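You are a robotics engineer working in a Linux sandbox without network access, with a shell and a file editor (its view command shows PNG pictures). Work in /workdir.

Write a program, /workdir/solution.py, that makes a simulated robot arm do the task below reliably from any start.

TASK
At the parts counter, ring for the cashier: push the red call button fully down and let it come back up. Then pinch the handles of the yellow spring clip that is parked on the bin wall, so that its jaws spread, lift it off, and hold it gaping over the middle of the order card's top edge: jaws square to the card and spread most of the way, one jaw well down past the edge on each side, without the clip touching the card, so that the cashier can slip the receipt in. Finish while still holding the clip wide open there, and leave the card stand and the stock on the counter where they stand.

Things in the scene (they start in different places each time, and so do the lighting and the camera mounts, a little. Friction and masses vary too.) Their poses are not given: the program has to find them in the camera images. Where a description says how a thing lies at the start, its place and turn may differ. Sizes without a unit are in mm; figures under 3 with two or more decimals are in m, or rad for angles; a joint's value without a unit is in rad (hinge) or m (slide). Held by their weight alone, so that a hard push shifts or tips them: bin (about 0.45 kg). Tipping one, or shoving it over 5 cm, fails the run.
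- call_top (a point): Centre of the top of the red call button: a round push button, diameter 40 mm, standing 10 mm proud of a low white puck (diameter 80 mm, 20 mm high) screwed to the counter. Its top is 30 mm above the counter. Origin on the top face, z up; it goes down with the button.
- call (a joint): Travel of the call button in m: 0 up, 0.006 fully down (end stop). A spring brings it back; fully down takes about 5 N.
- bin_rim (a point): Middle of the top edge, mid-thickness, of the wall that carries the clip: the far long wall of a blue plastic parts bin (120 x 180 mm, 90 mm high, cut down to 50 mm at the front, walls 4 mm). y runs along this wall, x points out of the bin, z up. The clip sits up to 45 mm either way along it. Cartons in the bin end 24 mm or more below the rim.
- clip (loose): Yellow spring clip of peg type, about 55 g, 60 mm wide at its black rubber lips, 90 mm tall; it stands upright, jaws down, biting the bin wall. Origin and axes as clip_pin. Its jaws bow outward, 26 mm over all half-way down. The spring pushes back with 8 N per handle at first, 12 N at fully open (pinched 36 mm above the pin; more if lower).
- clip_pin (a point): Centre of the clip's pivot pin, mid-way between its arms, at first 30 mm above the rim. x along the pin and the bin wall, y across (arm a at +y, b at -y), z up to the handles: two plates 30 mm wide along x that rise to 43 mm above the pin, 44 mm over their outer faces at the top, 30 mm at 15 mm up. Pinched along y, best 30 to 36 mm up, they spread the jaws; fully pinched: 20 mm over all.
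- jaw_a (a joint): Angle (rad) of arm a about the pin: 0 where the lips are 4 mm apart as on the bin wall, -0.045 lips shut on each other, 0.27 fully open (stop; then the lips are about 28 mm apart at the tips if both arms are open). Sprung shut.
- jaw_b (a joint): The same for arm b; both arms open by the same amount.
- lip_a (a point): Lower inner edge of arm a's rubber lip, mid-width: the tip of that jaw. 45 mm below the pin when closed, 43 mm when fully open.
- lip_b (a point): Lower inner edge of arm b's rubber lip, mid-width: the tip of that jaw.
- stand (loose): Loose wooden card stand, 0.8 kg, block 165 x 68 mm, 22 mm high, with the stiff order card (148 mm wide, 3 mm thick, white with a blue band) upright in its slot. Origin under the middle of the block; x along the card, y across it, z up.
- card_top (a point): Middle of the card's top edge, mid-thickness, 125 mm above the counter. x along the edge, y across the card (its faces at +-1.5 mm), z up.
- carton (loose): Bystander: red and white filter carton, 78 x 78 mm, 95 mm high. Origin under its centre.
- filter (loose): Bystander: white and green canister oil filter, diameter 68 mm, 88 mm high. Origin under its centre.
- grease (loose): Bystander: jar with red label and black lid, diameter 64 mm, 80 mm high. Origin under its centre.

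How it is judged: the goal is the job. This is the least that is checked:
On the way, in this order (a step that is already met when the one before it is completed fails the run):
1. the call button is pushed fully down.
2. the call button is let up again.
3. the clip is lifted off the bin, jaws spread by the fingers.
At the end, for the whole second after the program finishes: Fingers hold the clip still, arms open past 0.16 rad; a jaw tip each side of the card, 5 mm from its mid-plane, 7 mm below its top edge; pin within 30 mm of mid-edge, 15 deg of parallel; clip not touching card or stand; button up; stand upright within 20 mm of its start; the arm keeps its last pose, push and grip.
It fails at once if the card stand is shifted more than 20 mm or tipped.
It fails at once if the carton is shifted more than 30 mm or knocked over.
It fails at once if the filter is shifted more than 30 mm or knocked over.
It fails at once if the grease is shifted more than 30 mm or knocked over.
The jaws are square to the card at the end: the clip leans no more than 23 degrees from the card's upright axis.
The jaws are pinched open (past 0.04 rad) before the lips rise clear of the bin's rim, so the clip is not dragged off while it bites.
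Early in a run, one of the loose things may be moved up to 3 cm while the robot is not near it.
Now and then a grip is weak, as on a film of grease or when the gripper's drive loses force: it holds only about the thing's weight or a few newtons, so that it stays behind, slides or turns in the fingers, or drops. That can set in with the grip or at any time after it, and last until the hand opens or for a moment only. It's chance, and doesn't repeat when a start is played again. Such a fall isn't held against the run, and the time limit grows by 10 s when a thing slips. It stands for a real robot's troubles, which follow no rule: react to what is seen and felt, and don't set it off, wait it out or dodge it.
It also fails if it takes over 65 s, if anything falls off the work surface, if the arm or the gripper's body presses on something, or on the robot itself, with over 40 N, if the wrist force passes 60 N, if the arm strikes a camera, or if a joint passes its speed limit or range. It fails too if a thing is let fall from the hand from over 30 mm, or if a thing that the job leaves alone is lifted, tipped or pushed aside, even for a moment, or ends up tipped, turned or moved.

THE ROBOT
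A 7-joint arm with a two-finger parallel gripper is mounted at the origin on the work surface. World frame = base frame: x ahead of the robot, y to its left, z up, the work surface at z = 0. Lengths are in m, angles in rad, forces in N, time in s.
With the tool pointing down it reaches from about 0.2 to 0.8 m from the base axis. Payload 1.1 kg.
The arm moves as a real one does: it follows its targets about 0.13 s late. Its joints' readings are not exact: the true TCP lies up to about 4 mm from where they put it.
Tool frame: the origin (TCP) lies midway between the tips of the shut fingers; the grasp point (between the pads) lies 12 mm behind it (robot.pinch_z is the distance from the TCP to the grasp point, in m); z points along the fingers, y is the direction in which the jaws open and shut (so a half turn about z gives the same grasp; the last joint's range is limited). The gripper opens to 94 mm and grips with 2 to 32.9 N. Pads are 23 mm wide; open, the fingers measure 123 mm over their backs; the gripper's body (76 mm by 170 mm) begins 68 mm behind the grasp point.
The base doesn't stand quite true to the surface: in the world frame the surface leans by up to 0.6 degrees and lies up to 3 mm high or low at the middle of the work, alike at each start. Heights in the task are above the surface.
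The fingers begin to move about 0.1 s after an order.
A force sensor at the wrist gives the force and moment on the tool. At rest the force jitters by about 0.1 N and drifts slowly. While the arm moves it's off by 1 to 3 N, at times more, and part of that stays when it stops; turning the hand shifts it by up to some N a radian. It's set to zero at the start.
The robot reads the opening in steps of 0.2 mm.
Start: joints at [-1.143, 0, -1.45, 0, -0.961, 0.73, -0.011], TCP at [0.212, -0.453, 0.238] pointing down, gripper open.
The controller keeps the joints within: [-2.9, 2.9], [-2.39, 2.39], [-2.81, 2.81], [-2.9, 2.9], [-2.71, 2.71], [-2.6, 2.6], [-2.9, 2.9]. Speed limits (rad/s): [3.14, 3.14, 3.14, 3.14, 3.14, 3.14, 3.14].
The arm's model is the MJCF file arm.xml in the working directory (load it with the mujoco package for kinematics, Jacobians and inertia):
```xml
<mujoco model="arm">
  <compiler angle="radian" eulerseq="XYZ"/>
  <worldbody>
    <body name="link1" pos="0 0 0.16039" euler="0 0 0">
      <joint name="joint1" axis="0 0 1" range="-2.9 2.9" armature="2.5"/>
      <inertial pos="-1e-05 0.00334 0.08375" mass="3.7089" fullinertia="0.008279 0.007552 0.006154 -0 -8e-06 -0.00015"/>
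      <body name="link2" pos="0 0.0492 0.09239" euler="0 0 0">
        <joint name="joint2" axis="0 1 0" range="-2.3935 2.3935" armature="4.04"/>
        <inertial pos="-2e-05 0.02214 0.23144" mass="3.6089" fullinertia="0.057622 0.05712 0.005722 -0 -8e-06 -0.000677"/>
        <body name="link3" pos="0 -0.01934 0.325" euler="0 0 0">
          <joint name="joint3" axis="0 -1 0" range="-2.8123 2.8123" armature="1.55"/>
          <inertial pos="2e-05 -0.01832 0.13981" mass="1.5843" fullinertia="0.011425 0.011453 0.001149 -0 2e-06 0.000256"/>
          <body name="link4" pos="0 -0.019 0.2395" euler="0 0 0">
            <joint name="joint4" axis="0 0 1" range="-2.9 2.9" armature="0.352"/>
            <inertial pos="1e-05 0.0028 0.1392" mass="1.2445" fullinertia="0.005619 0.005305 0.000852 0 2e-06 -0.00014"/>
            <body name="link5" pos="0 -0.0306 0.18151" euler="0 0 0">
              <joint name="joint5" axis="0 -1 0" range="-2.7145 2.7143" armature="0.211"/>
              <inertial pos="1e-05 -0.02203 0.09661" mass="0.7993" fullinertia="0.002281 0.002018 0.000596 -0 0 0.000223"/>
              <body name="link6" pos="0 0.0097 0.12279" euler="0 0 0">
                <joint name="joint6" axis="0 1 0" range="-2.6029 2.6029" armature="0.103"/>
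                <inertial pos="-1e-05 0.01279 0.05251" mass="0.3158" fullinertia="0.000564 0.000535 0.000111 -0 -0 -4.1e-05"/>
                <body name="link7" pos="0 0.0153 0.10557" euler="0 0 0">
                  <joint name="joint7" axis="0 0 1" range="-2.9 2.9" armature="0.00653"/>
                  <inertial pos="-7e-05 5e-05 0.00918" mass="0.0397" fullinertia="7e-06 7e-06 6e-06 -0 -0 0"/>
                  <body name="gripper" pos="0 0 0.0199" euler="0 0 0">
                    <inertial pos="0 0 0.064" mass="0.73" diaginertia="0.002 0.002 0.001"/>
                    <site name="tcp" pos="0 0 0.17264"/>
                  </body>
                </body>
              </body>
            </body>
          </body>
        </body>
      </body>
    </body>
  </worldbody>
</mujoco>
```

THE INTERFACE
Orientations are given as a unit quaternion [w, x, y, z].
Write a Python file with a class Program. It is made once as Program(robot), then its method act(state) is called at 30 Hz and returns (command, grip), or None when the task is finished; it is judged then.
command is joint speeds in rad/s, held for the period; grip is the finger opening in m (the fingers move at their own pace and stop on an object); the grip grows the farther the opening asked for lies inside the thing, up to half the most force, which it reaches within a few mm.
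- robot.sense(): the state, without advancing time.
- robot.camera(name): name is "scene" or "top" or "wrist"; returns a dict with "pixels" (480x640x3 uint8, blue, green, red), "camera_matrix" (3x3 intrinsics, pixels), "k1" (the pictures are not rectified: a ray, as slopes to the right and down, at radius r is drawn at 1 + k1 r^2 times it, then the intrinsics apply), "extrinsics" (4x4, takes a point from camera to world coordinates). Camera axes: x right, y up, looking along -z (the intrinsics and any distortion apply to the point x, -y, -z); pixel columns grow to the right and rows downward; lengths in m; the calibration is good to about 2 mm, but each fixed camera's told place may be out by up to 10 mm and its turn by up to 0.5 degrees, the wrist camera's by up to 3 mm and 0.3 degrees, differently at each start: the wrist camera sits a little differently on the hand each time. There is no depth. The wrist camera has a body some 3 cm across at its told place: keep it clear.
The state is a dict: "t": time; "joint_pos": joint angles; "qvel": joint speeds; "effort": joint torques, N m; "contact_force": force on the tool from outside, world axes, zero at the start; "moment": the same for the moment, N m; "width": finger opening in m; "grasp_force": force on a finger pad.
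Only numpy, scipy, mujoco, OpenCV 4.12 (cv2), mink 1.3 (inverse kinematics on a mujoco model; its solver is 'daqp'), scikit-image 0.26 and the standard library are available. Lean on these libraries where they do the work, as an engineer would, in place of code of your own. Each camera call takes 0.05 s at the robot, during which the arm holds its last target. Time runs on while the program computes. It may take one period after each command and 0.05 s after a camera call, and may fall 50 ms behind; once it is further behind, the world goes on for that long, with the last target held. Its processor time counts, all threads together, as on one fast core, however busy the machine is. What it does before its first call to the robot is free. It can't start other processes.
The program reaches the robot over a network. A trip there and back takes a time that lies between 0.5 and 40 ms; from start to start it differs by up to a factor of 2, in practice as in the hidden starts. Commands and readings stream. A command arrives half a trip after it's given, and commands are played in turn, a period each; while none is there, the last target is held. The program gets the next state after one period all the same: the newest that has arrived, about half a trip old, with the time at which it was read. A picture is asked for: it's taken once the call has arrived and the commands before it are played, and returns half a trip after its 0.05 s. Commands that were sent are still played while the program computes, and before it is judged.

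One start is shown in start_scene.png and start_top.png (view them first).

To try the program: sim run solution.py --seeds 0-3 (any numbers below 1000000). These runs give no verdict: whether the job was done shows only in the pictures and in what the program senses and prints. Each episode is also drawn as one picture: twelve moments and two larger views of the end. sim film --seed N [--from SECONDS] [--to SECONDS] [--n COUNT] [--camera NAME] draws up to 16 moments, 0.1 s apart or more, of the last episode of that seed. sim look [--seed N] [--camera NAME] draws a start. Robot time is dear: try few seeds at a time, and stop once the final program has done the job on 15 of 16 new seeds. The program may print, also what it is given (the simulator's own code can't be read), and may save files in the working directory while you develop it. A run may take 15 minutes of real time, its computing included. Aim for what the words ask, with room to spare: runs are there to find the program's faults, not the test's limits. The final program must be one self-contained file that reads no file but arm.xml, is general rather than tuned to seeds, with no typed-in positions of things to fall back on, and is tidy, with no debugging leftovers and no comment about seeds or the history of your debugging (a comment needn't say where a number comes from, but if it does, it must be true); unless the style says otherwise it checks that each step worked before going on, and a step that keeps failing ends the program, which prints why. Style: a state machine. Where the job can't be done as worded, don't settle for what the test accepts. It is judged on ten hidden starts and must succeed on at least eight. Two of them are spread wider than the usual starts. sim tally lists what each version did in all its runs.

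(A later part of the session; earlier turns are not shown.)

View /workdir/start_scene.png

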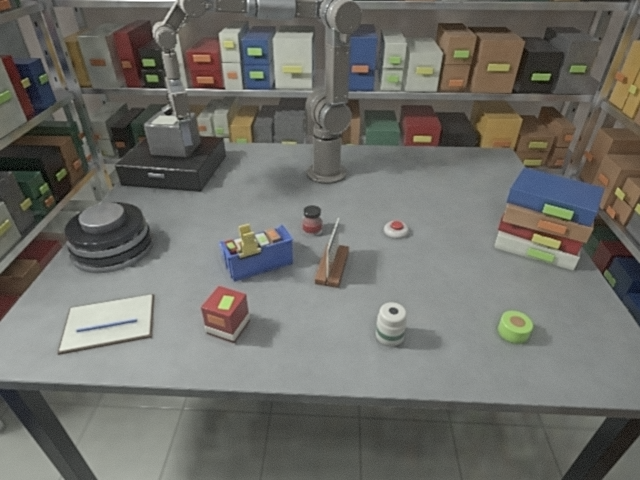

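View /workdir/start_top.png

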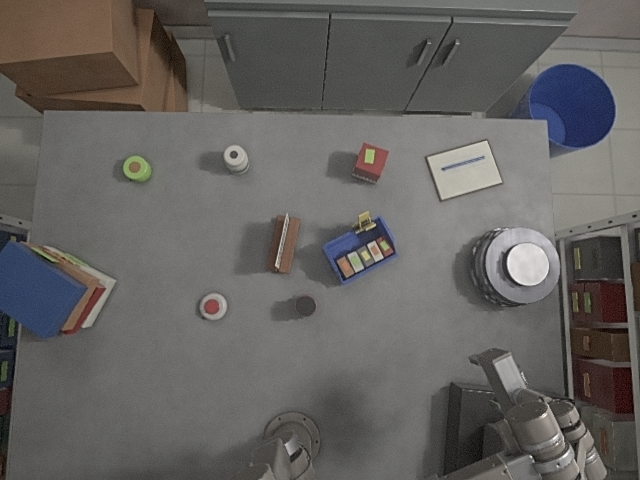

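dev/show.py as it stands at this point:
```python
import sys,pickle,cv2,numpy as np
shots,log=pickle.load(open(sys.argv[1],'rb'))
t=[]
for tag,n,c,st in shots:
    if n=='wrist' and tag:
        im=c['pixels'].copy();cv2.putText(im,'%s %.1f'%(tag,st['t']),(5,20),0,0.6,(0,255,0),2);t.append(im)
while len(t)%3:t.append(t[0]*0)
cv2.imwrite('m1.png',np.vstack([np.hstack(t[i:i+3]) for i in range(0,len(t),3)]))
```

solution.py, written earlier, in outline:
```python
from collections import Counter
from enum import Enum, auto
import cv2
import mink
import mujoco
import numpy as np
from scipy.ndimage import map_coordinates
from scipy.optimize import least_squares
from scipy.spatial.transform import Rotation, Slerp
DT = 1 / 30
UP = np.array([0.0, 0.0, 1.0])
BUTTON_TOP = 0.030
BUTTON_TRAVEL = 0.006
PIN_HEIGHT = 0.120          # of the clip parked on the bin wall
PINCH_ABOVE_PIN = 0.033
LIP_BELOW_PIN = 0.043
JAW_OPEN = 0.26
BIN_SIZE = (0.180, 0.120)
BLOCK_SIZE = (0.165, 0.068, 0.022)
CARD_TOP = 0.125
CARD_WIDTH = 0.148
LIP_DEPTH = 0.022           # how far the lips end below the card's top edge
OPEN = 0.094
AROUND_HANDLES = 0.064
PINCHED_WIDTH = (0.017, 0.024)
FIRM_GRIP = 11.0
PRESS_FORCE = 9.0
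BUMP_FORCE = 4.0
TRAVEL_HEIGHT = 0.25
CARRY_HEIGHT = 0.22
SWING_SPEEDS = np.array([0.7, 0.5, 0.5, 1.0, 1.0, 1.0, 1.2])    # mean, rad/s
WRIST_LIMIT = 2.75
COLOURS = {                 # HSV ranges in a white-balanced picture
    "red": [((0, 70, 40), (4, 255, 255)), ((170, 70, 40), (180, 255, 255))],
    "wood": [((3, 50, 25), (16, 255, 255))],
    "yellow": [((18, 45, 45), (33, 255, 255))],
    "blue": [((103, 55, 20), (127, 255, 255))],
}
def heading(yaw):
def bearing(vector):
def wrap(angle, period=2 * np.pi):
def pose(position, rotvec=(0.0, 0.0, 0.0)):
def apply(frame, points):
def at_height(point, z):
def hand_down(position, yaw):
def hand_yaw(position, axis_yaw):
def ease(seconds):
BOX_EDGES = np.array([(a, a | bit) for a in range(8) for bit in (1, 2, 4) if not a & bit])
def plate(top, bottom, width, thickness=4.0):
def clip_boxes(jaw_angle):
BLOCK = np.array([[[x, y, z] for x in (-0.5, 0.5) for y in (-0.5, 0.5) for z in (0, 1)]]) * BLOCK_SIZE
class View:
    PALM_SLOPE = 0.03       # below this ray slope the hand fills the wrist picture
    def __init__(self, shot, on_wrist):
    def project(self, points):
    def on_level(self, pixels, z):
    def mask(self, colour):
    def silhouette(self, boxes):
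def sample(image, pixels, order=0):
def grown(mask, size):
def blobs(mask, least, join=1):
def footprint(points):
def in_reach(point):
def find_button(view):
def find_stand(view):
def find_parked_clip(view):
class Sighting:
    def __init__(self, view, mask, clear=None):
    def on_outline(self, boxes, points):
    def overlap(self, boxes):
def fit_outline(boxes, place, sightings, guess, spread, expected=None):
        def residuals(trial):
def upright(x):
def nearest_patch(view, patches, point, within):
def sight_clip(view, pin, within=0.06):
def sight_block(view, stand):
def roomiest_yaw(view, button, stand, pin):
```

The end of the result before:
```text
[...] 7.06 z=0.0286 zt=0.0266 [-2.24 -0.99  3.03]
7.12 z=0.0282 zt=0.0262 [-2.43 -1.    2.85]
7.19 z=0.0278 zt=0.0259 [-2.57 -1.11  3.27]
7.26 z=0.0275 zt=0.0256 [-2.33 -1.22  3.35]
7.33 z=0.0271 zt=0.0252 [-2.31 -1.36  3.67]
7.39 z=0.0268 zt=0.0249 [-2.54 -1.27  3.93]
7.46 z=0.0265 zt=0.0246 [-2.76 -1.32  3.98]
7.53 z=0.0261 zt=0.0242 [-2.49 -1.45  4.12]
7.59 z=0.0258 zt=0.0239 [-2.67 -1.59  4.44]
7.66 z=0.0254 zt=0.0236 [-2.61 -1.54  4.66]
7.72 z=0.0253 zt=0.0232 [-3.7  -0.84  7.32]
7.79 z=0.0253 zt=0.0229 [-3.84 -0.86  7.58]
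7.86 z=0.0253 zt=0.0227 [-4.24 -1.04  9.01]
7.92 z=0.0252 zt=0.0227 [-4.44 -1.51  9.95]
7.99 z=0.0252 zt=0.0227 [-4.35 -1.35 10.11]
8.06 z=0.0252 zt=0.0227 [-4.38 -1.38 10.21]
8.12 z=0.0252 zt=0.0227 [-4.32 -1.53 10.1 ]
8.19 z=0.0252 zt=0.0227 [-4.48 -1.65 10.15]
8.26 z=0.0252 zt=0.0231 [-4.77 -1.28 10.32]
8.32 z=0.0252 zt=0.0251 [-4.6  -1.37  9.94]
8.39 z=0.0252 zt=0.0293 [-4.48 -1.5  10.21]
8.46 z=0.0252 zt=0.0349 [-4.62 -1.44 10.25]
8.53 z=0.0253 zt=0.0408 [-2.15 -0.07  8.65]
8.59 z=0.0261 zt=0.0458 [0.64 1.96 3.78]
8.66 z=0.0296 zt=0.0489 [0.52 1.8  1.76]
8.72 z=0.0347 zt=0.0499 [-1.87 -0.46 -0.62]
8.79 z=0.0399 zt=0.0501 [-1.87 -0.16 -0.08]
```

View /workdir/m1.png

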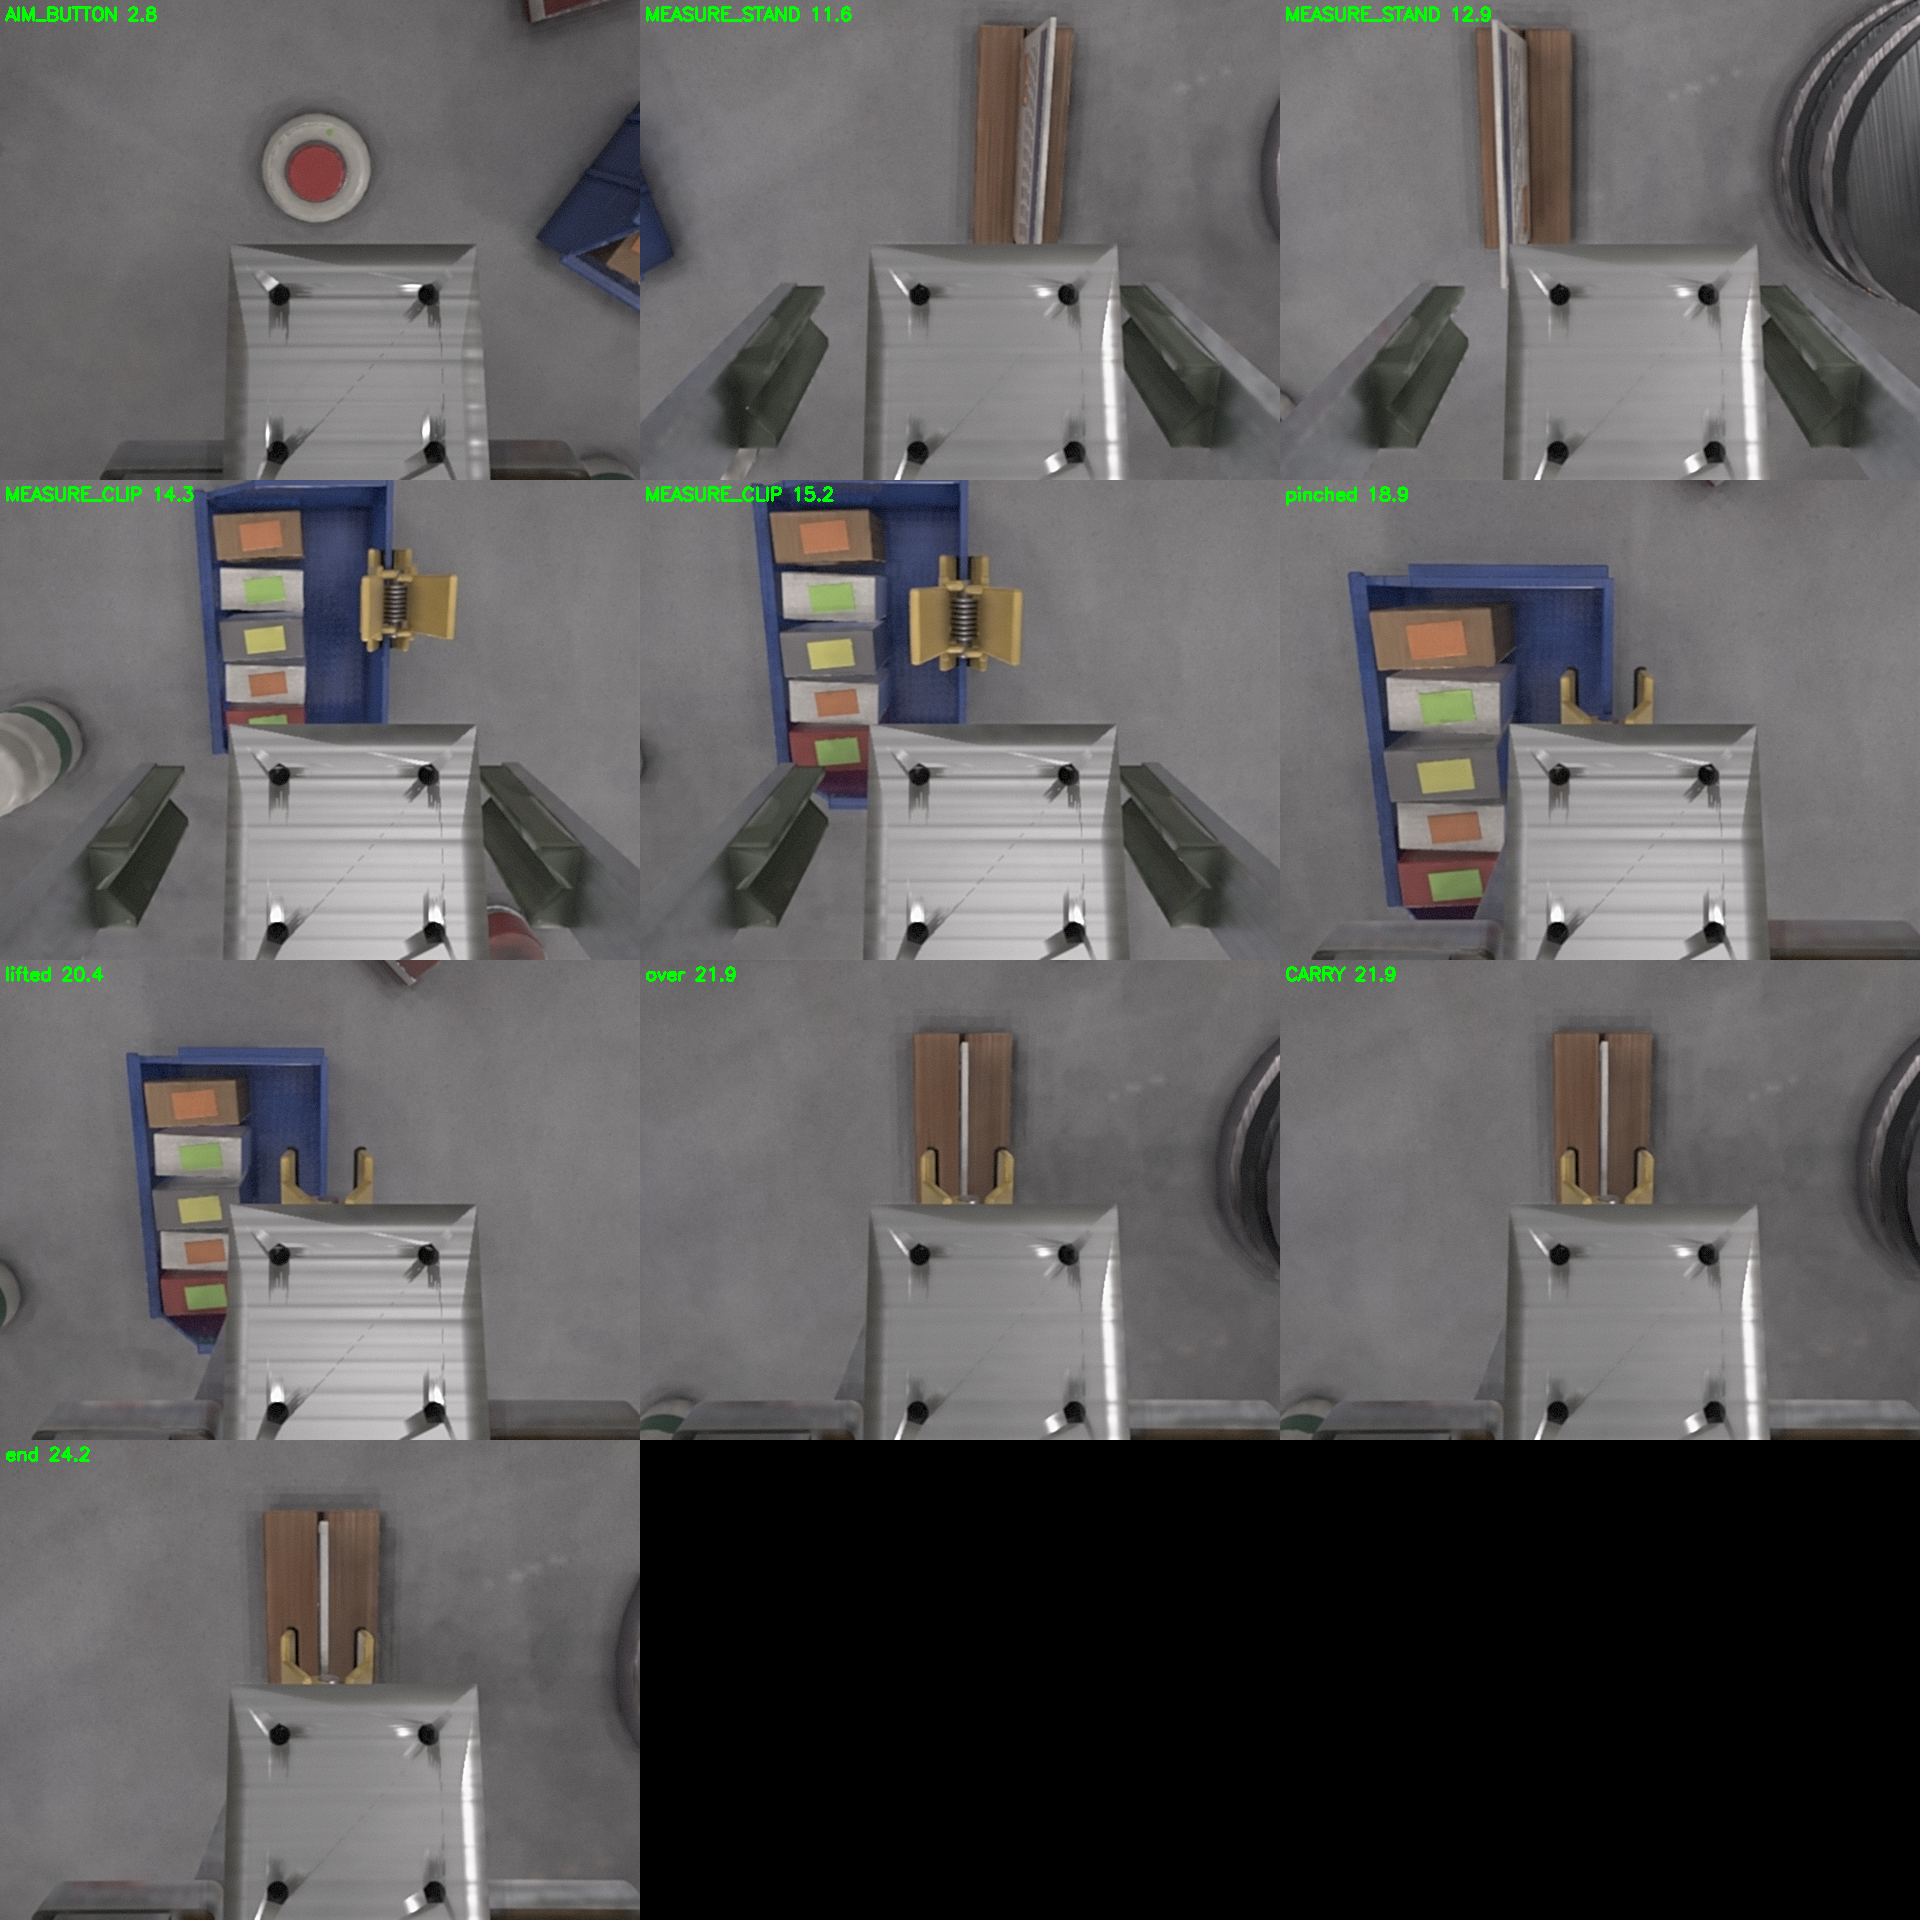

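```bash
cd /workdir; rm dev/runs/*; cat solution.py dev/hooks.py > dev/dbg.py; sim run dev/dbg.py --seeds 4-9
```

```text
seed 4: ran (23.88 s)
  peaks (forces smoothed over 0.04 s; joint_speed as a share of its limit): {'wrist_N': 14.02, 'joint_speed': 0.68}
  printed:
       10.8 stand [ 0.5914 -0.047  -0.0021  2.2439] 0.956
       12.3 clip [0.6371 0.2808 0.1196 4.0084] 0.939
       13.3 clip [0.6368 0.2809 0.1202 4.0021] 0.937
       17.0 pinched w=0.0197 F=16.4
       18.5 lifted w=0.0197 F=16.4
       20.1 over w=0.0197 F=16.4
       20.1 stand again [ 0.5907 -0.0469 -0.0021  2.2494] 0.947
       22.4 end w=0.0197 F=16.4
    22.6 s: holding the clip open over the card.
       saved /workdir/dev/runs/r_360536.pkl button [ 0.5617 -0.2271  0.03  ] 0.025930977631130753
seed 5: ran (26.54 s)
  peaks (forces smoothed over 0.04 s; joint_speed as a share of its limit): {'wrist_N': 11.67, 'joint_speed': 0.7}
  printed:
       11.6 stand [ 0.5616  0.2988 -0.0024  2.9012] 0.908
       14.1 clip [ 0.6013 -0.2993  0.121   4.1991] 0.942
       15.1 clip [ 0.6014 -0.2997  0.1205  4.1964] 0.933
       18.8 pinched w=0.0198 F=16.3
       20.3 lifted w=0.0198 F=16.3
       22.7 over w=0.0198 F=16.3
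       22.7 stand again [ 0.5616  0.2985 -0.0024  2.9061] 0.89
       25.0 end w=0.0198 F=16.3
    25.2 s: holding the clip open over the card.
       saved /workdir/dev/runs/r_370787.pkl button [ 0.5047 -0.0584  0.03  ] 0.02522885613297768
seed 6: ran (26.92 s)
  peaks (forces smoothed over 0.04 s; joint_speed as a share of its limit): {'wrist_N': 11.95, 'joint_speed': 0.71}
  printed:
       11.5 stand [0.4509 0.3695 0.0003 5.1295] 0.979
       14.3 clip [ 0.5091 -0.208   0.1229  1.4444] 0.939
       15.3 clip [ 0.5092 -0.2086  0.1228  1.4389] 0.919
       18.9 pinched w=0.0198 F=16.4
       20.4 lifted w=0.0198 F=16.4
       23.1 over w=0.0198 F=16.4
       23.1 stand again [0.4515 0.3701 0.0003 5.119 ] 0.989
       25.4 end w=0.0198 F=16.4
    25.6 s: holding the clip open over the card.
       saved /workdir/dev/runs/r_396137.pkl button [ 0.5188 -0.0522  0.03  ] 0.02535955605909479
seed 7: ran (28.36 s)
  peaks (forces smoothed over 0.04 s; joint_speed as a share of its limit): {'wrist_N': 13.0, 'joint_speed': 0.71}
  printed:
       12.7 stand [ 0.5265  0.1282 -0.      2.1751] 0.983
       15.6 clip [ 0.4399 -0.2481  0.1201  4.1739] 0.941
       16.5 clip [ 0.4398 -0.2485  0.1201  4.1753] 0.936
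       20.3 pinched w=0.0198 F=16.4
       21.7 lifted w=0.0198 F=16.4
       24.5 over w=0.0198 F=16.4
       24.5 stand again [ 0.5269  0.1275 -0.      2.1775] 0.991
       26.8 end w=0.0198 F=16.4
    27.1 s: holding the clip open over the card.
       saved /workdir/dev/runs/r_354596.pkl button [0.5822 0.3514 0.03  ] 0.025519482035575358
seed 8: ran (26.39 s)
  peaks (forces smoothed over 0.04 s; joint_speed as a share of its limit): {'wrist_N': 10.87, 'joint_speed': 0.64}
  printed:
       11.7 stand [ 0.5771 -0.388   0.0018  3.7775] 0.976
       14.0 clip [0.4975 0.435  0.1217 5.4237] 0.939
       15.0 clip [0.4978 0.435  0.1214 5.4159] 0.93
       18.7 pinched w=0.0197 F=16.4
       20.1 lifted w=0.0197 F=16.5
       22.5 over w=0.0197 F=16.4
       22.5 stand again [ 0.5747 -0.391   0.0019  3.779 ] 0.948
       24.9 end w=0.0197 F=16.4
    25.1 s: holding the clip open over the card.
       saved /workdir/dev/runs/r_392621.pkl button [0.6159 0.0457 0.03  ] 0.026155951389579657
seed 9: ran (25.42 s)
  peaks (forces smoothed over 0.04 s; joint_speed as a share of its limit): {'wrist_N': 12.73, 'joint_speed': 0.45}
  printed:
       12.2 stand [ 0.6361  0.1057 -0.0001  2.6322] 0.97
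       13.8 clip [ 0.4249 -0.3371  0.1206  1.5917] 0.926
       14.7 clip [ 0.4249 -0.3375  0.1211  1.5956] 0.918
       18.4 pinched w=0.0200 F=16.3
       19.9 lifted w=0.0200 F=16.3
       21.6 over w=0.0200 F=16.3
       21.6 stand again [ 0.6362  0.1049 -0.0001  2.6422] 0.994
       23.9 end w=0.0200 F=16.3
    24.1 s: holding the clip open over the card.
       saved /workdir/dev/runs/r_373590.pkl button [0.621  0.3368 0.03  ] 0.02590579310419705
seed 4 drawn, picture: /workdir/pics/film_11_4.png
seed 5 drawn, picture: /workdir/pics/film_11_5.png
seed 6 drawn, picture: /workdir/pics/film_11_6.png
seed 7 drawn, picture: /workdir/pics/film_11_7.png
seed 8 drawn, picture: /workdir/pics/film_11_8.png
seed 9 drawn, picture: /workdir/pics/film_11_9.png
6 run
```

```bash
cd /workdir; cat > dev/ends.py <<'E'
import sys,pickle,glob,os;sys.path.insert(0,'.')
from solution import *
arm=Arm();cols=[]
for f in sys.argv[1:]:
    sh,log=pickle.load(open(f,'rb'))
    col=[]
    for tag in ('pinched','end'):
        w=[c for t,n,c,s in sh if t==tag and n=='wrist']
        col.append(cv2.resize(w[-1]['pixels'][(150 if tag=='pinched' else 20):270,250:400],None,fx=2,fy=2) if w else np.zeros((240 if tag=='pinched' else 500,300,3),np.uint8))
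    w=[(c,s) for t,n,c,s in sh if t=='end' and n=='scene']
    if w:
        c,s=w[-1];u=View(c,False).project(arm.tool(s['joint_pos'])[:3,3]-0.04*UP)
        col.append(cv2.resize(cv2.getRectSubPix(c['pixels'],(75,75),tuple(map(float,u))),(300,300),interpolation=cv2.INTER_CUBIC))
    else: col.append(np.zeros((300,300,3),np.uint8))
    cols.append(np.vstack(col))
    held=[(s['width'],s['grasp_force']) for s,q,g,t in log if t in('LIFT','CARRY','LOWER','VERIFY')]
    if held: print(f,np.min(held,0),np.max(held,0))
cv2.imwrite('m1.png',np.hstack(cols))
E
python dev/ends.py $(ls -tr dev/runs/*)
```

View /workdir/m1.png

```text
dev/runs/r_360536.pkl [ 0.019685   16.42900139] [ 0.019685   16.44678533]
dev/runs/r_370787.pkl [ 0.01984    16.32390171] [ 0.01984    16.32893264]
dev/runs/r_396137.pkl [ 0.01984    16.42572284] [ 0.01984    16.44499004]
dev/runs/r_354596.pkl [ 0.01984    16.42706215] [ 0.01984    16.43249452]
dev/runs/r_373590.pkl [ 0.019995   16.29839838] [ 0.019995  16.3037619]
dev/runs/r_392621.pkl [ 0.019685   16.44475579] [ 0.019685   16.45056188]
```

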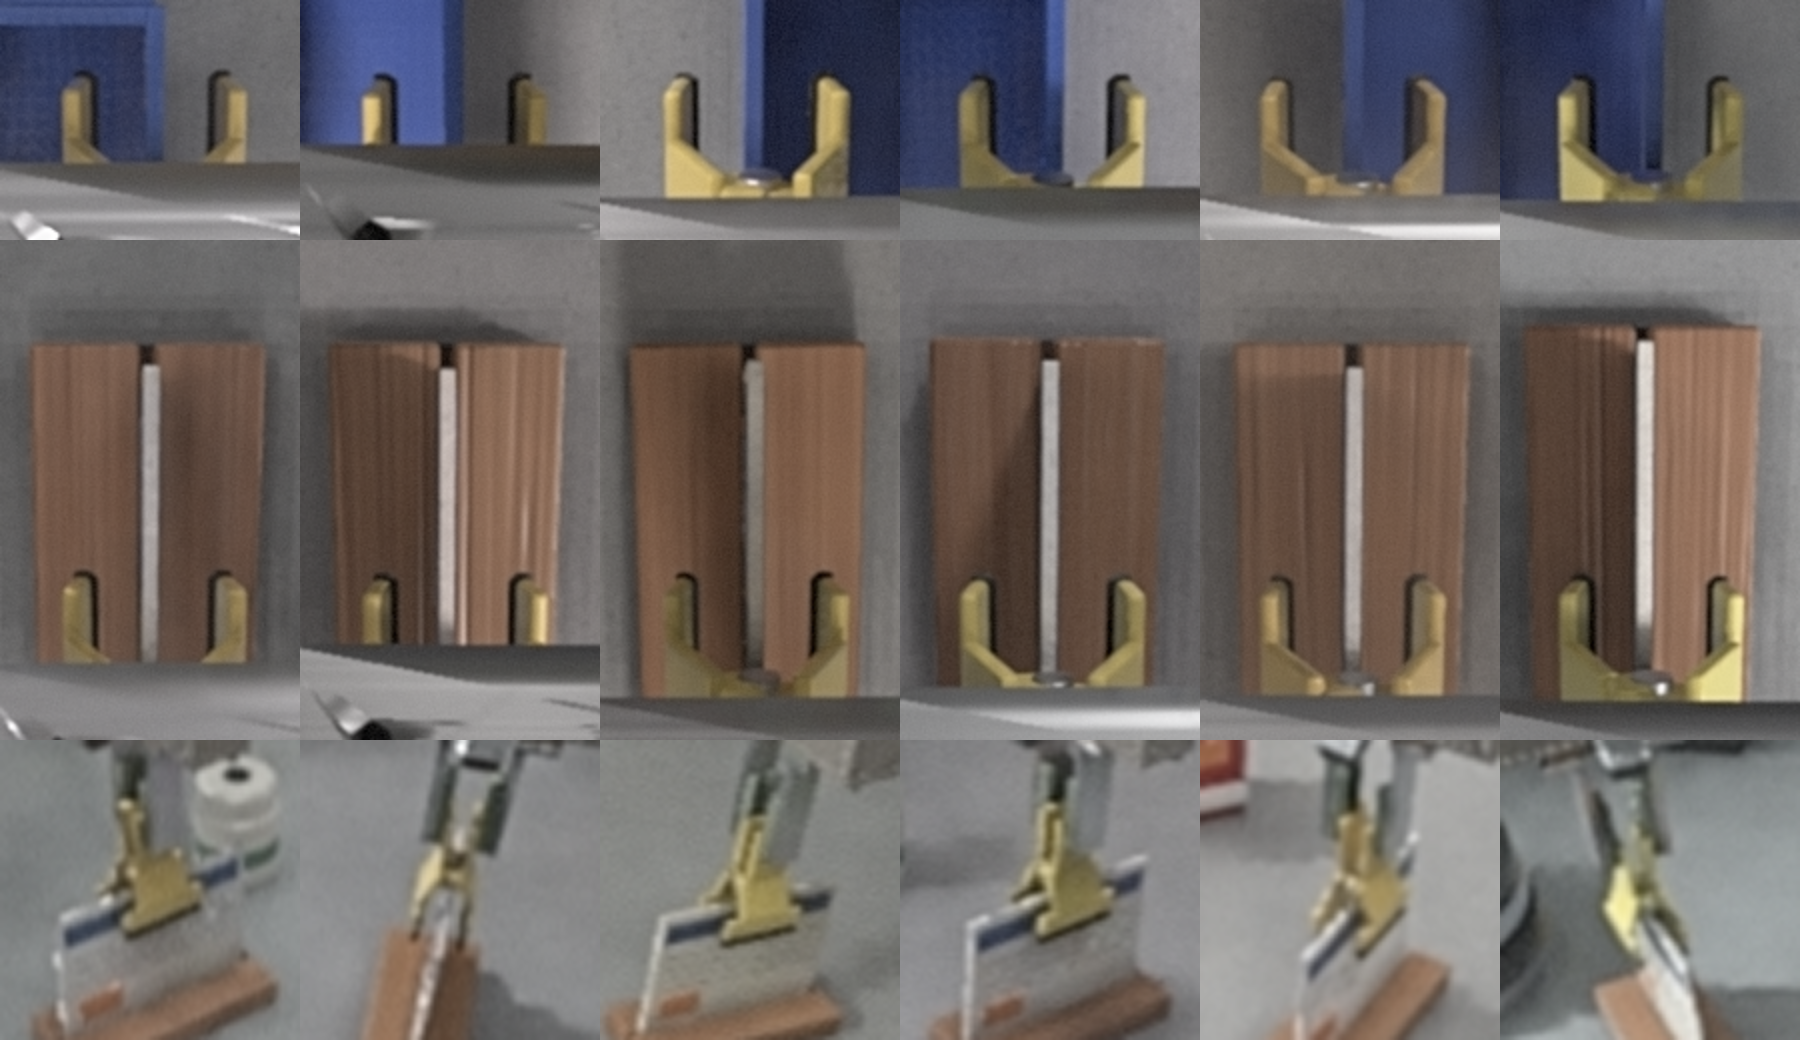

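```bash
cd /workdir; cat solution.py dev/hooks.py - > dev/dbg.py <<'E'
_Q=Program
class Program(_Q):
    def survey(s):
        yield from _P.survey(s); return State.MEASURE_CLIP
    def carry(s):
        p=np.array([0.52,0.2,0]);y=s.pin[3]
        yield from s.swing(hand_down(p+0.22*UP,y))
        yield from s.line(hand_down(p+0.08*UP,y),0.12)
        rest=yield from s.settle()
        z=0.08
        while (s.force()-rest)[2]<2 and z>0.055:
            z-=0.01*DT; yield s.arm.follow(hand_down(p+z*UP,y),s.target)
        f=yield from s.settle(); print('down',s.tool()[2,3],f-rest)
        yield from s.line(hand_down(p+(z+0.003)*UP,y),0.12)
        yield from s.move_fingers(0.06,0.04); yield from s.wait(0.5); s.snap('released')
        yield from s.move_fingers(OPEN,0.1); yield from s.wait(0.5); s.snap('open')
        yield from s.rise(0.15); yield from s.settle(); s.snap('up')
        yield from s.line(hand_down(p+(0.085)*UP,y),0.12)
        yield from s.line(hand_down(p+(0.085)*UP+0.04*heading(y+np.pi/2),y),0.02); yield from s.wait(0.8); s.snap('pushed')
        yield from s.rise(0.2)
        for o in (-0.05,0.05):
            yield from s.line(hand_down(p+0.17*UP+0.04*heading(y)+(o+0.04)*heading(y+np.pi/2),y),0.12); yield from s.settle(); s.snap('lying')
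        yield from s.swing(hand_down([0.212,-0.453,0.25],2.0)); yield from s.settle(); s.look('top')
        return State.DONE
E
sim run dev/dbg.py --seeds 1; f=$(ls -t dev/runs/* | head -1); cp $f dev/topple.pkl; python dev/show.py $f
```

View /workdir/m1.png

```text
seed 1: ran (27.44 s)
  peaks (forces smoothed over 0.04 s; joint_speed as a share of its limit): {'wrist_N': 6.1, 'joint_speed': 0.52}
  printed:
       2.1 clip [ 0.6527 -0.0261  0.1216  1.7069] 0.939
       3.1 clip [ 0.6525 -0.0266  0.1219  1.7117] 0.931
       6.8 pinched w=0.0202 F=16.2
       8.3 lifted w=0.0202 F=16.2
    down 0.07113167739894921 [-1.8316  0.0682  6.3078]
       14.6 released w=0.0600 F=0.0
       15.6 open w=0.0939 F=0.0
       16.6 up w=0.0939 F=0.0
       20.1 pushed w=0.0939 F=0.0
       21.9 lying w=0.0939 F=0.0
       23.3 lying w=0.0939 F=0.0
    26.1 s: holding the clip open over the card.
       saved /workdir/dev/runs/r_358674.pkl button [0.5216 0.4221 0.03  ] None
seed 1 drawn, picture: /workdir/pics/film_12_1.png
1 run
```

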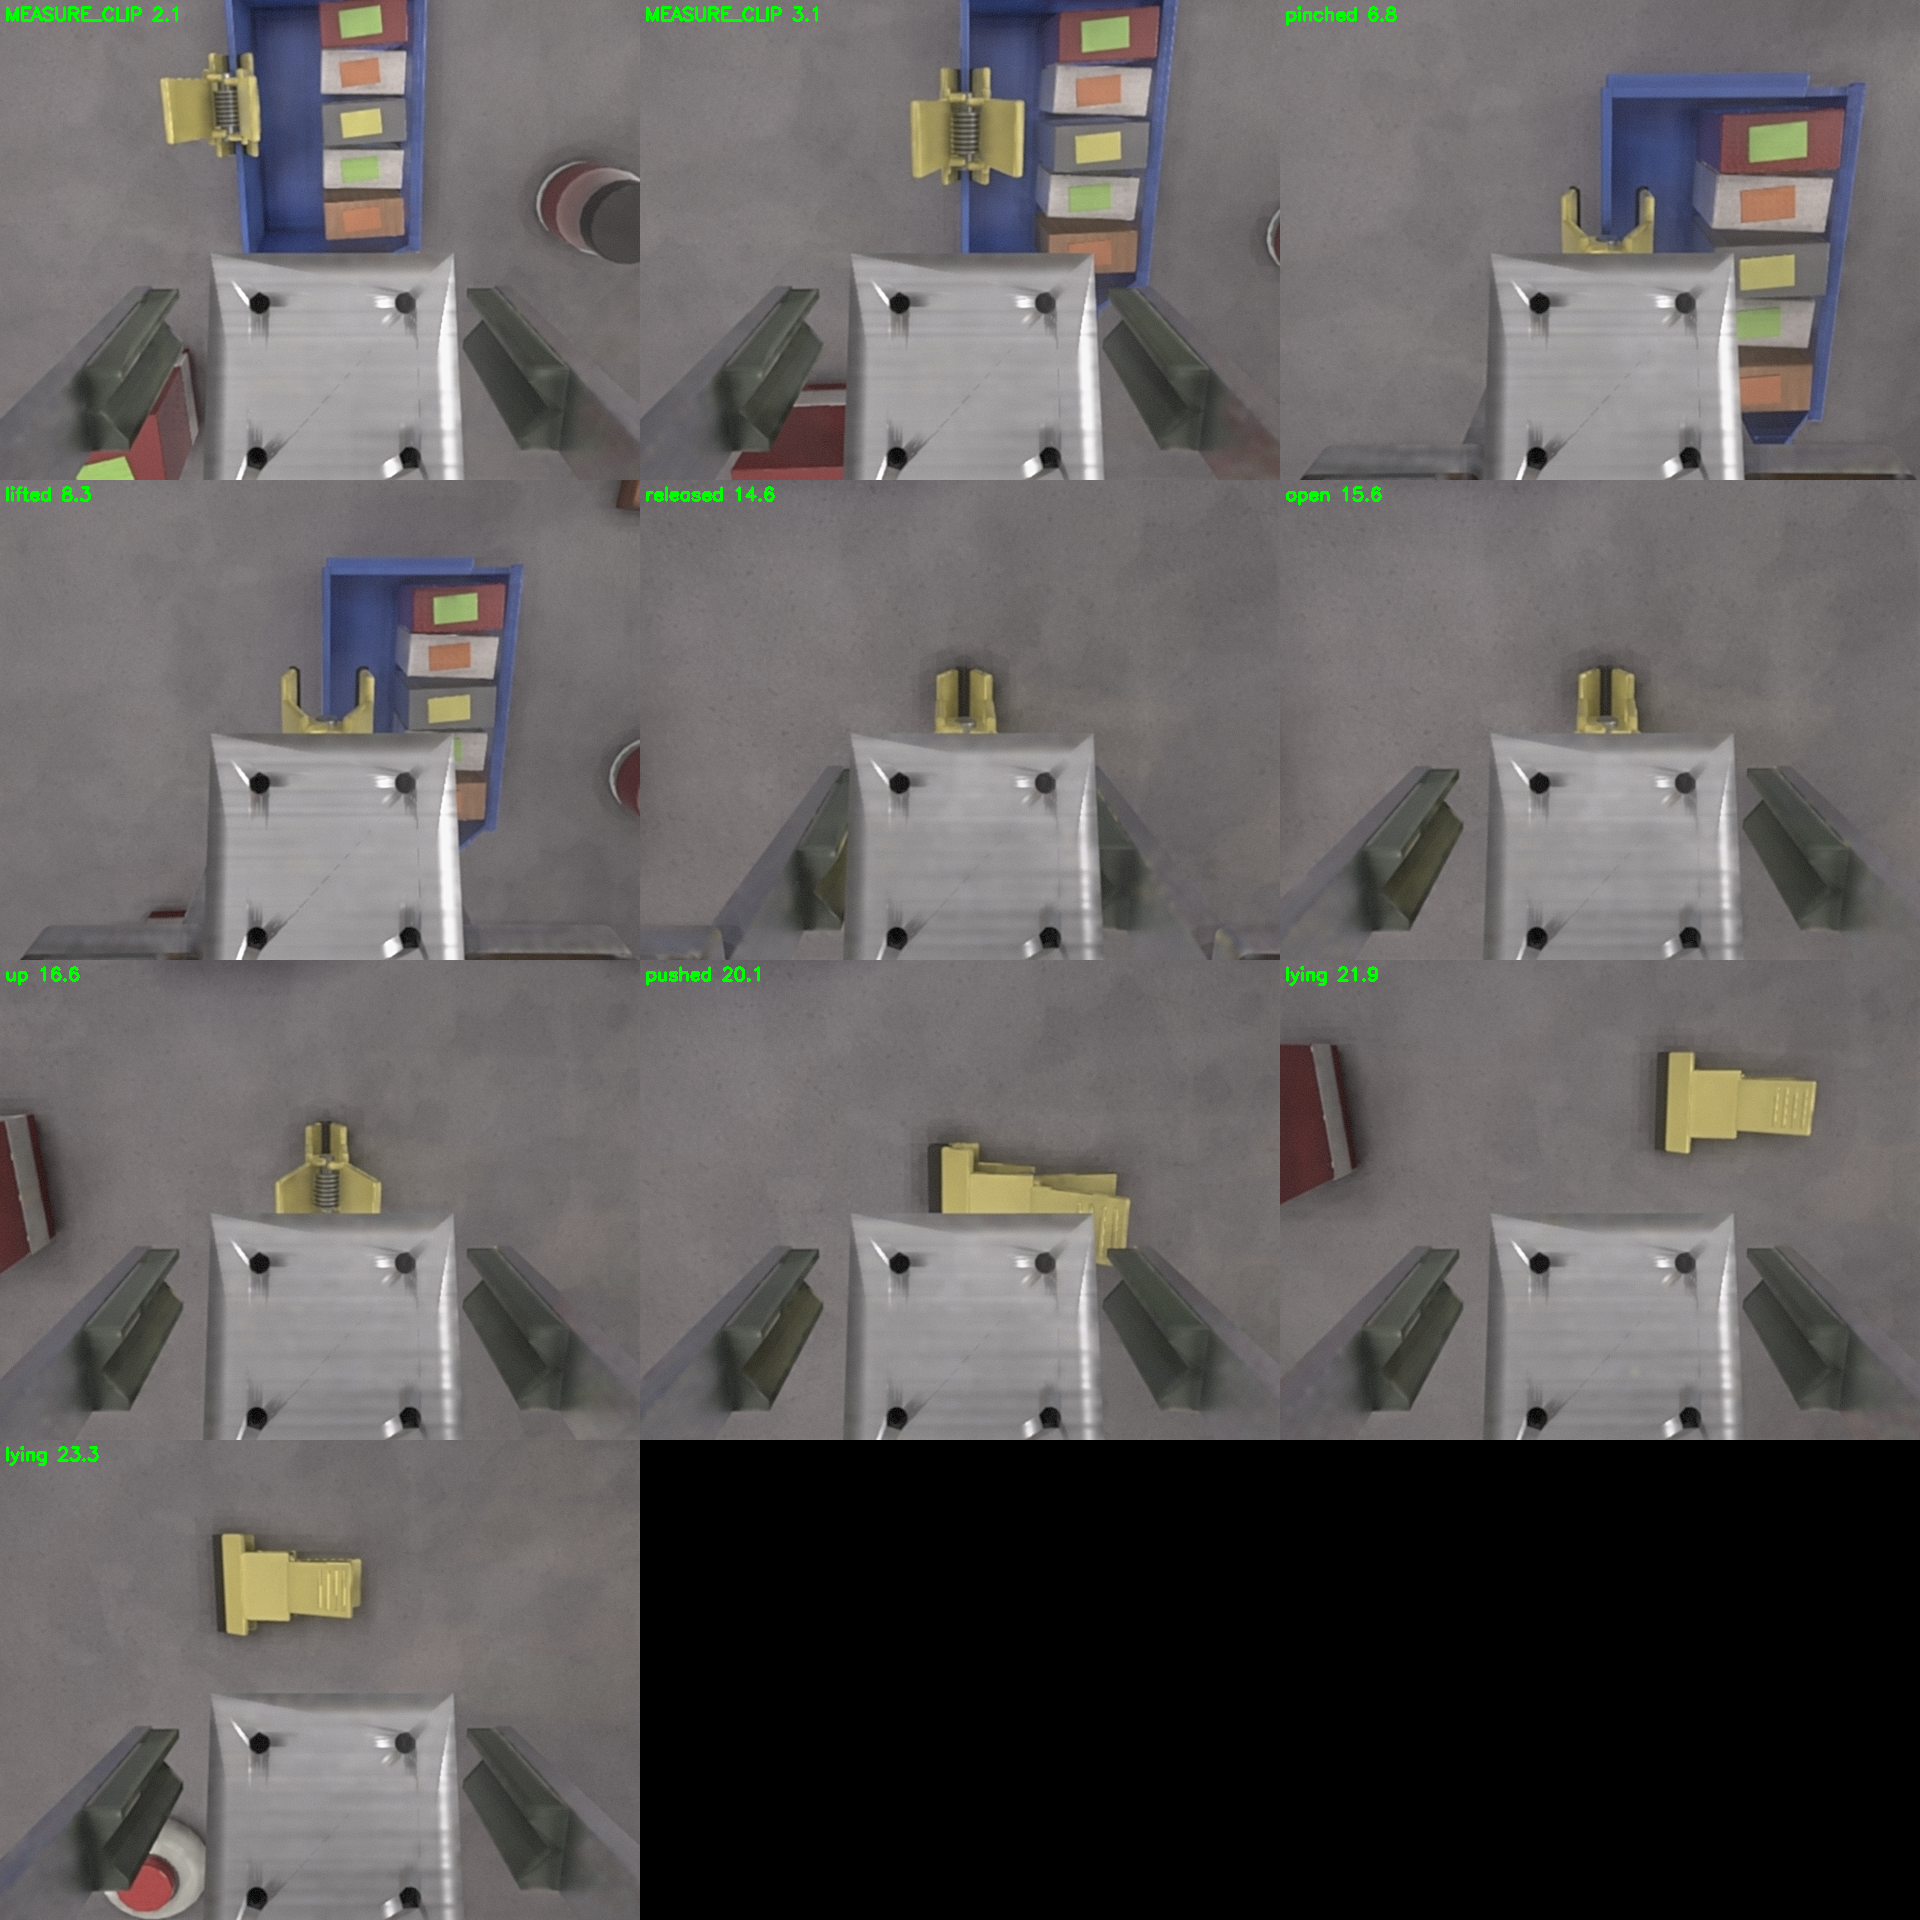

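```bash
cd /workdir; cat > dev/t7.py <<'E'
import sys,pickle,glob,os;sys.path.insert(0,'.')
from solution import *
np.set_printoptions(precision=1,suppress=True,linewidth=200)
arm=Arm()
for f in sorted(glob.glob('dev/runs/*')):
    sh,log=pickle.load(open(f,'rb'));print(f)
    for t,n,c,s in sh:
        if n=='wrist' and t in('pinched','lifted','over','end'):
            v=View(c,True)
            T=arm.tool(s['joint_pos'])@np.diag([1,-1,-1,1.])@pose([0,0,-0.0255])
            px=v.project(apply(T,clip_boxes(0.26)[[3,7]]).reshape(-1,3))
            m=cv2.morphologyEx(v.mask('yellow'),cv2.MORPH_OPEN,np.ones((3,3),np.uint8))
            r,cc=np.nonzero(m[150:260,260:390]);r+=150;cc+=260
            k=r<r.min()+30
            w=v.hsv[80:170,285:310][v.mask('wood')[80:170,285:310]>0]
            print('  ',t,'pred',np.array([px[:,0].min(),px[:,0].max(),px[:,1].min()]),'seen',np.percentile(cc[k],[2,98]),np.percentile(r[k],2),'hue',np.percentile(v.hsv[r,cc,0],[5,50,95]),'sat',np.percentile(v.hsv[r,cc,1],[10,50]),'wood',np.percentile(w,[2,50,98],axis=0)[:,:2].T.ravel() if len(w)>500 else '')
        if n=='top':
            v=View(c,False);pin,_=find_parked_clip(v);u=v.project(pin[:3]).astype(int);h=v.hsv[u[1]-8:u[1]+8,u[0]-8:u[0]+8].reshape(-1,3);h=h[(h[:,1]>55)&(h[:,0]<50)];print('   top hue',np.percentile(h[:,0],[5,50,95]),pin*100)
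E
python dev/t7.py
```

```text
dev/runs/r_354596.pkl
   top hue [23. 24. 25.] [ 45.  -25.5  12.  101.4]
   pinched pred [278.3 371.1 188.6] seen [280.4 372. ] 193.0 hue [21. 23. 24.] sat [56.6 89. ] wood 
   lifted pred [278.3 371.1 188.6] seen [281. 372.] 191.0 hue [20. 23. 24.] sat [57. 83.] wood 
   over pred [278.3 371.2 188.6] seen [279. 372.] 189.0 hue [19. 24. 25.] sat [65. 92.] wood [ 11.  12.  13.  86.  92. 105.]
   end pred [278.3 371.1 188.7] seen [279. 372.] 189.0 hue [19. 24. 25.] sat [69. 97.] wood [ 11.  12.  13.  86.  93. 106.]
dev/runs/r_358674.pkl
   top hue [26. 28. 29.] [ 65.7  -1.3  12.  168.5]
   pinched pred [278.3 371.1 188.6] seen [281. 372.] 190.0 hue [27. 28. 29.] sat [56. 81.] wood 
   lifted pred [278.3 371.1 188.6] seen [281. 372.] 190.0 hue [27. 28. 29.] sat [57. 81.] wood 
Traceback (most recent call last):
  File "/workdir/dev/t7.py", line 18, in <module>
    v=View(c,False);pin,_=find_parked_clip(v);u=v.project(pin[:3]).astype(int);h=v.hsv[u[1]-8:u[1]+8,u[0]-8:u[0]+8].reshape(-1,3);h=h[(h[:,1]>55)&(h[:,0]<50)];print('   top hue',np.percentile(h[:,0],[5,50,95]),pin*100)
                                                          ~~~^^^^
TypeError: 'NoneType' object is not subscriptable
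```

```bash
cd /workdir; rm dev/runs/r_358674.pkl; python dev/t7.py
```

```text
dev/runs/r_354596.pkl
   top hue [23. 24. 25.] [ 45.  -25.5  12.  101.4]
   pinched pred [278.3 371.1 188.6] seen [280.4 372. ] 193.0 hue [21. 23. 24.] sat [56.6 89. ] wood 
   lifted pred [278.3 371.1 188.6] seen [281. 372.] 191.0 hue [20. 23. 24.] sat [57. 83.] wood 
   over pred [278.3 371.2 188.6] seen [279. 372.] 189.0 hue [19. 24. 25.] sat [65. 92.] wood [ 11.  12.  13.  86.  92. 105.]
   end pred [278.3 371.1 188.7] seen [279. 372.] 189.0 hue [19. 24. 25.] sat [69. 97.] wood [ 11.  12.  13.  86.  93. 106.]
dev/runs/r_360536.pkl
   top hue [18. 20. 21.] [63.7 28.4 12.  82.9]
   pinched pred [278.3 371.1 188.6] seen [282. 373.] 192.0 hue [18. 21. 21.] sat [58. 86.] wood 
   lifted pred [278.3 371.1 188.6] seen [282. 373.] 191.0 hue [19. 21. 22.] sat [58. 84.] wood 
   over pred [278.  370.8 188.9] seen [281. 373.] 189.0 hue [18. 20. 21.] sat [68. 91.] wood [10. 11. 11. 88. 92. 96.]
   end pred [278.3 371.1 188.7] seen [282. 372.] 190.0 hue [18. 21. 22.] sat [59. 94.] wood [ 11.  11.  12.  89.  94. 100.]
dev/runs/r_370787.pkl
   top hue [20. 21. 22.] [ 60.8 -30.6  12.  104.5]
   pinched pred [278.3 371.1 188.7] seen [282. 373.] 191.0 hue [19. 22. 23.] sat [53. 86.] wood 
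   lifted pred [278.3 371.1 188.7] seen [282. 372.] 191.0 hue [18. 21. 23.] sat [49. 80.] wood 
   over pred [278.3 371.2 188.6] seen [281. 374.] 190.0 hue [19. 21. 22.] sat [57. 85.] wood [ 12.  12.  13.  90.  98. 104.]
   end pred [278.3 371.1 188.7] seen [282. 373.] 190.44 hue [18. 21. 22.] sat [58. 88.] wood [10. 11. 12. 86. 93. 99.]
dev/runs/r_373590.pkl
   top hue [17.9 20.  21. ] [ 44.6 -33.7  12.  156.9]
   pinched pred [278.3 371.1 188.7] seen [279.  370.2] 191.0 hue [19. 21. 22.] sat [52. 76.] wood 
   lifted pred [278.3 371.1 188.6] seen [280. 371.] 191.0 hue [18. 21. 22.] sat [53. 79.] wood 
   over pred [278.4 371.2 188.7] seen [280. 373.] 192.0 hue [18. 21. 21.] sat [63. 85.] wood [10. 11. 12. 73. 81. 88.]
   end pred [278.3 371.1 188.6] seen [280. 371.] 192.0 hue [18. 20. 21.] sat [59. 88.] wood [10. 11. 12. 74. 82. 88.]
dev/runs/r_392621.pkl
   top hue [24. 24. 25.] [ 50.9  44.3  12.  225.9]
   pinched pred [278.3 371.1 188.7] seen [279. 371.] 192.0 hue [21. 24. 25.] sat [57. 88.] wood 
   lifted pred [278.3 371.1 188.7] seen [280. 371.] 191.0 hue [22. 24. 25.] sat [60. 87.] wood 
   over pred [278.3 371.1 188.7] seen [279. 372.] 191.0 hue [19. 24. 25.] sat [62. 87.] wood [ 10.  11.  12.  83.  95. 103.]
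   end pred [278.3 371.1 188.7] seen [279.  371.2] 191.0 hue [19. 24. 25.] sat [69. 91.] wood [ 10.  11.  12.  82.  96. 105.]
dev/runs/r_396137.pkl
   top hue [20. 21. 23.] [ 51.5 -21.4  12.  143.4]
   pinched pred [278.3 371.1 188.7] seen [281.  373.5] 189.0 hue [20. 22. 23.] sat [60. 94.] wood 
   lifted pred [278.3 371.1 188.7] seen [281. 373.] 189.0 hue [19. 22. 23.] sat [64. 98.] wood 
   over pred [278.3 371.1 188.7] seen [283. 374.] 191.0 hue [19. 22. 23.] sat [63. 86.] wood [ 11.  12.  12.  99. 103. 111.]
   end pred [278.3 371.1 188.8] seen [283. 373.] 191.0 hue [18. 22. 23.] sat [72. 93.] wood [ 11.  12.  12. 100. 104. 113.]
```

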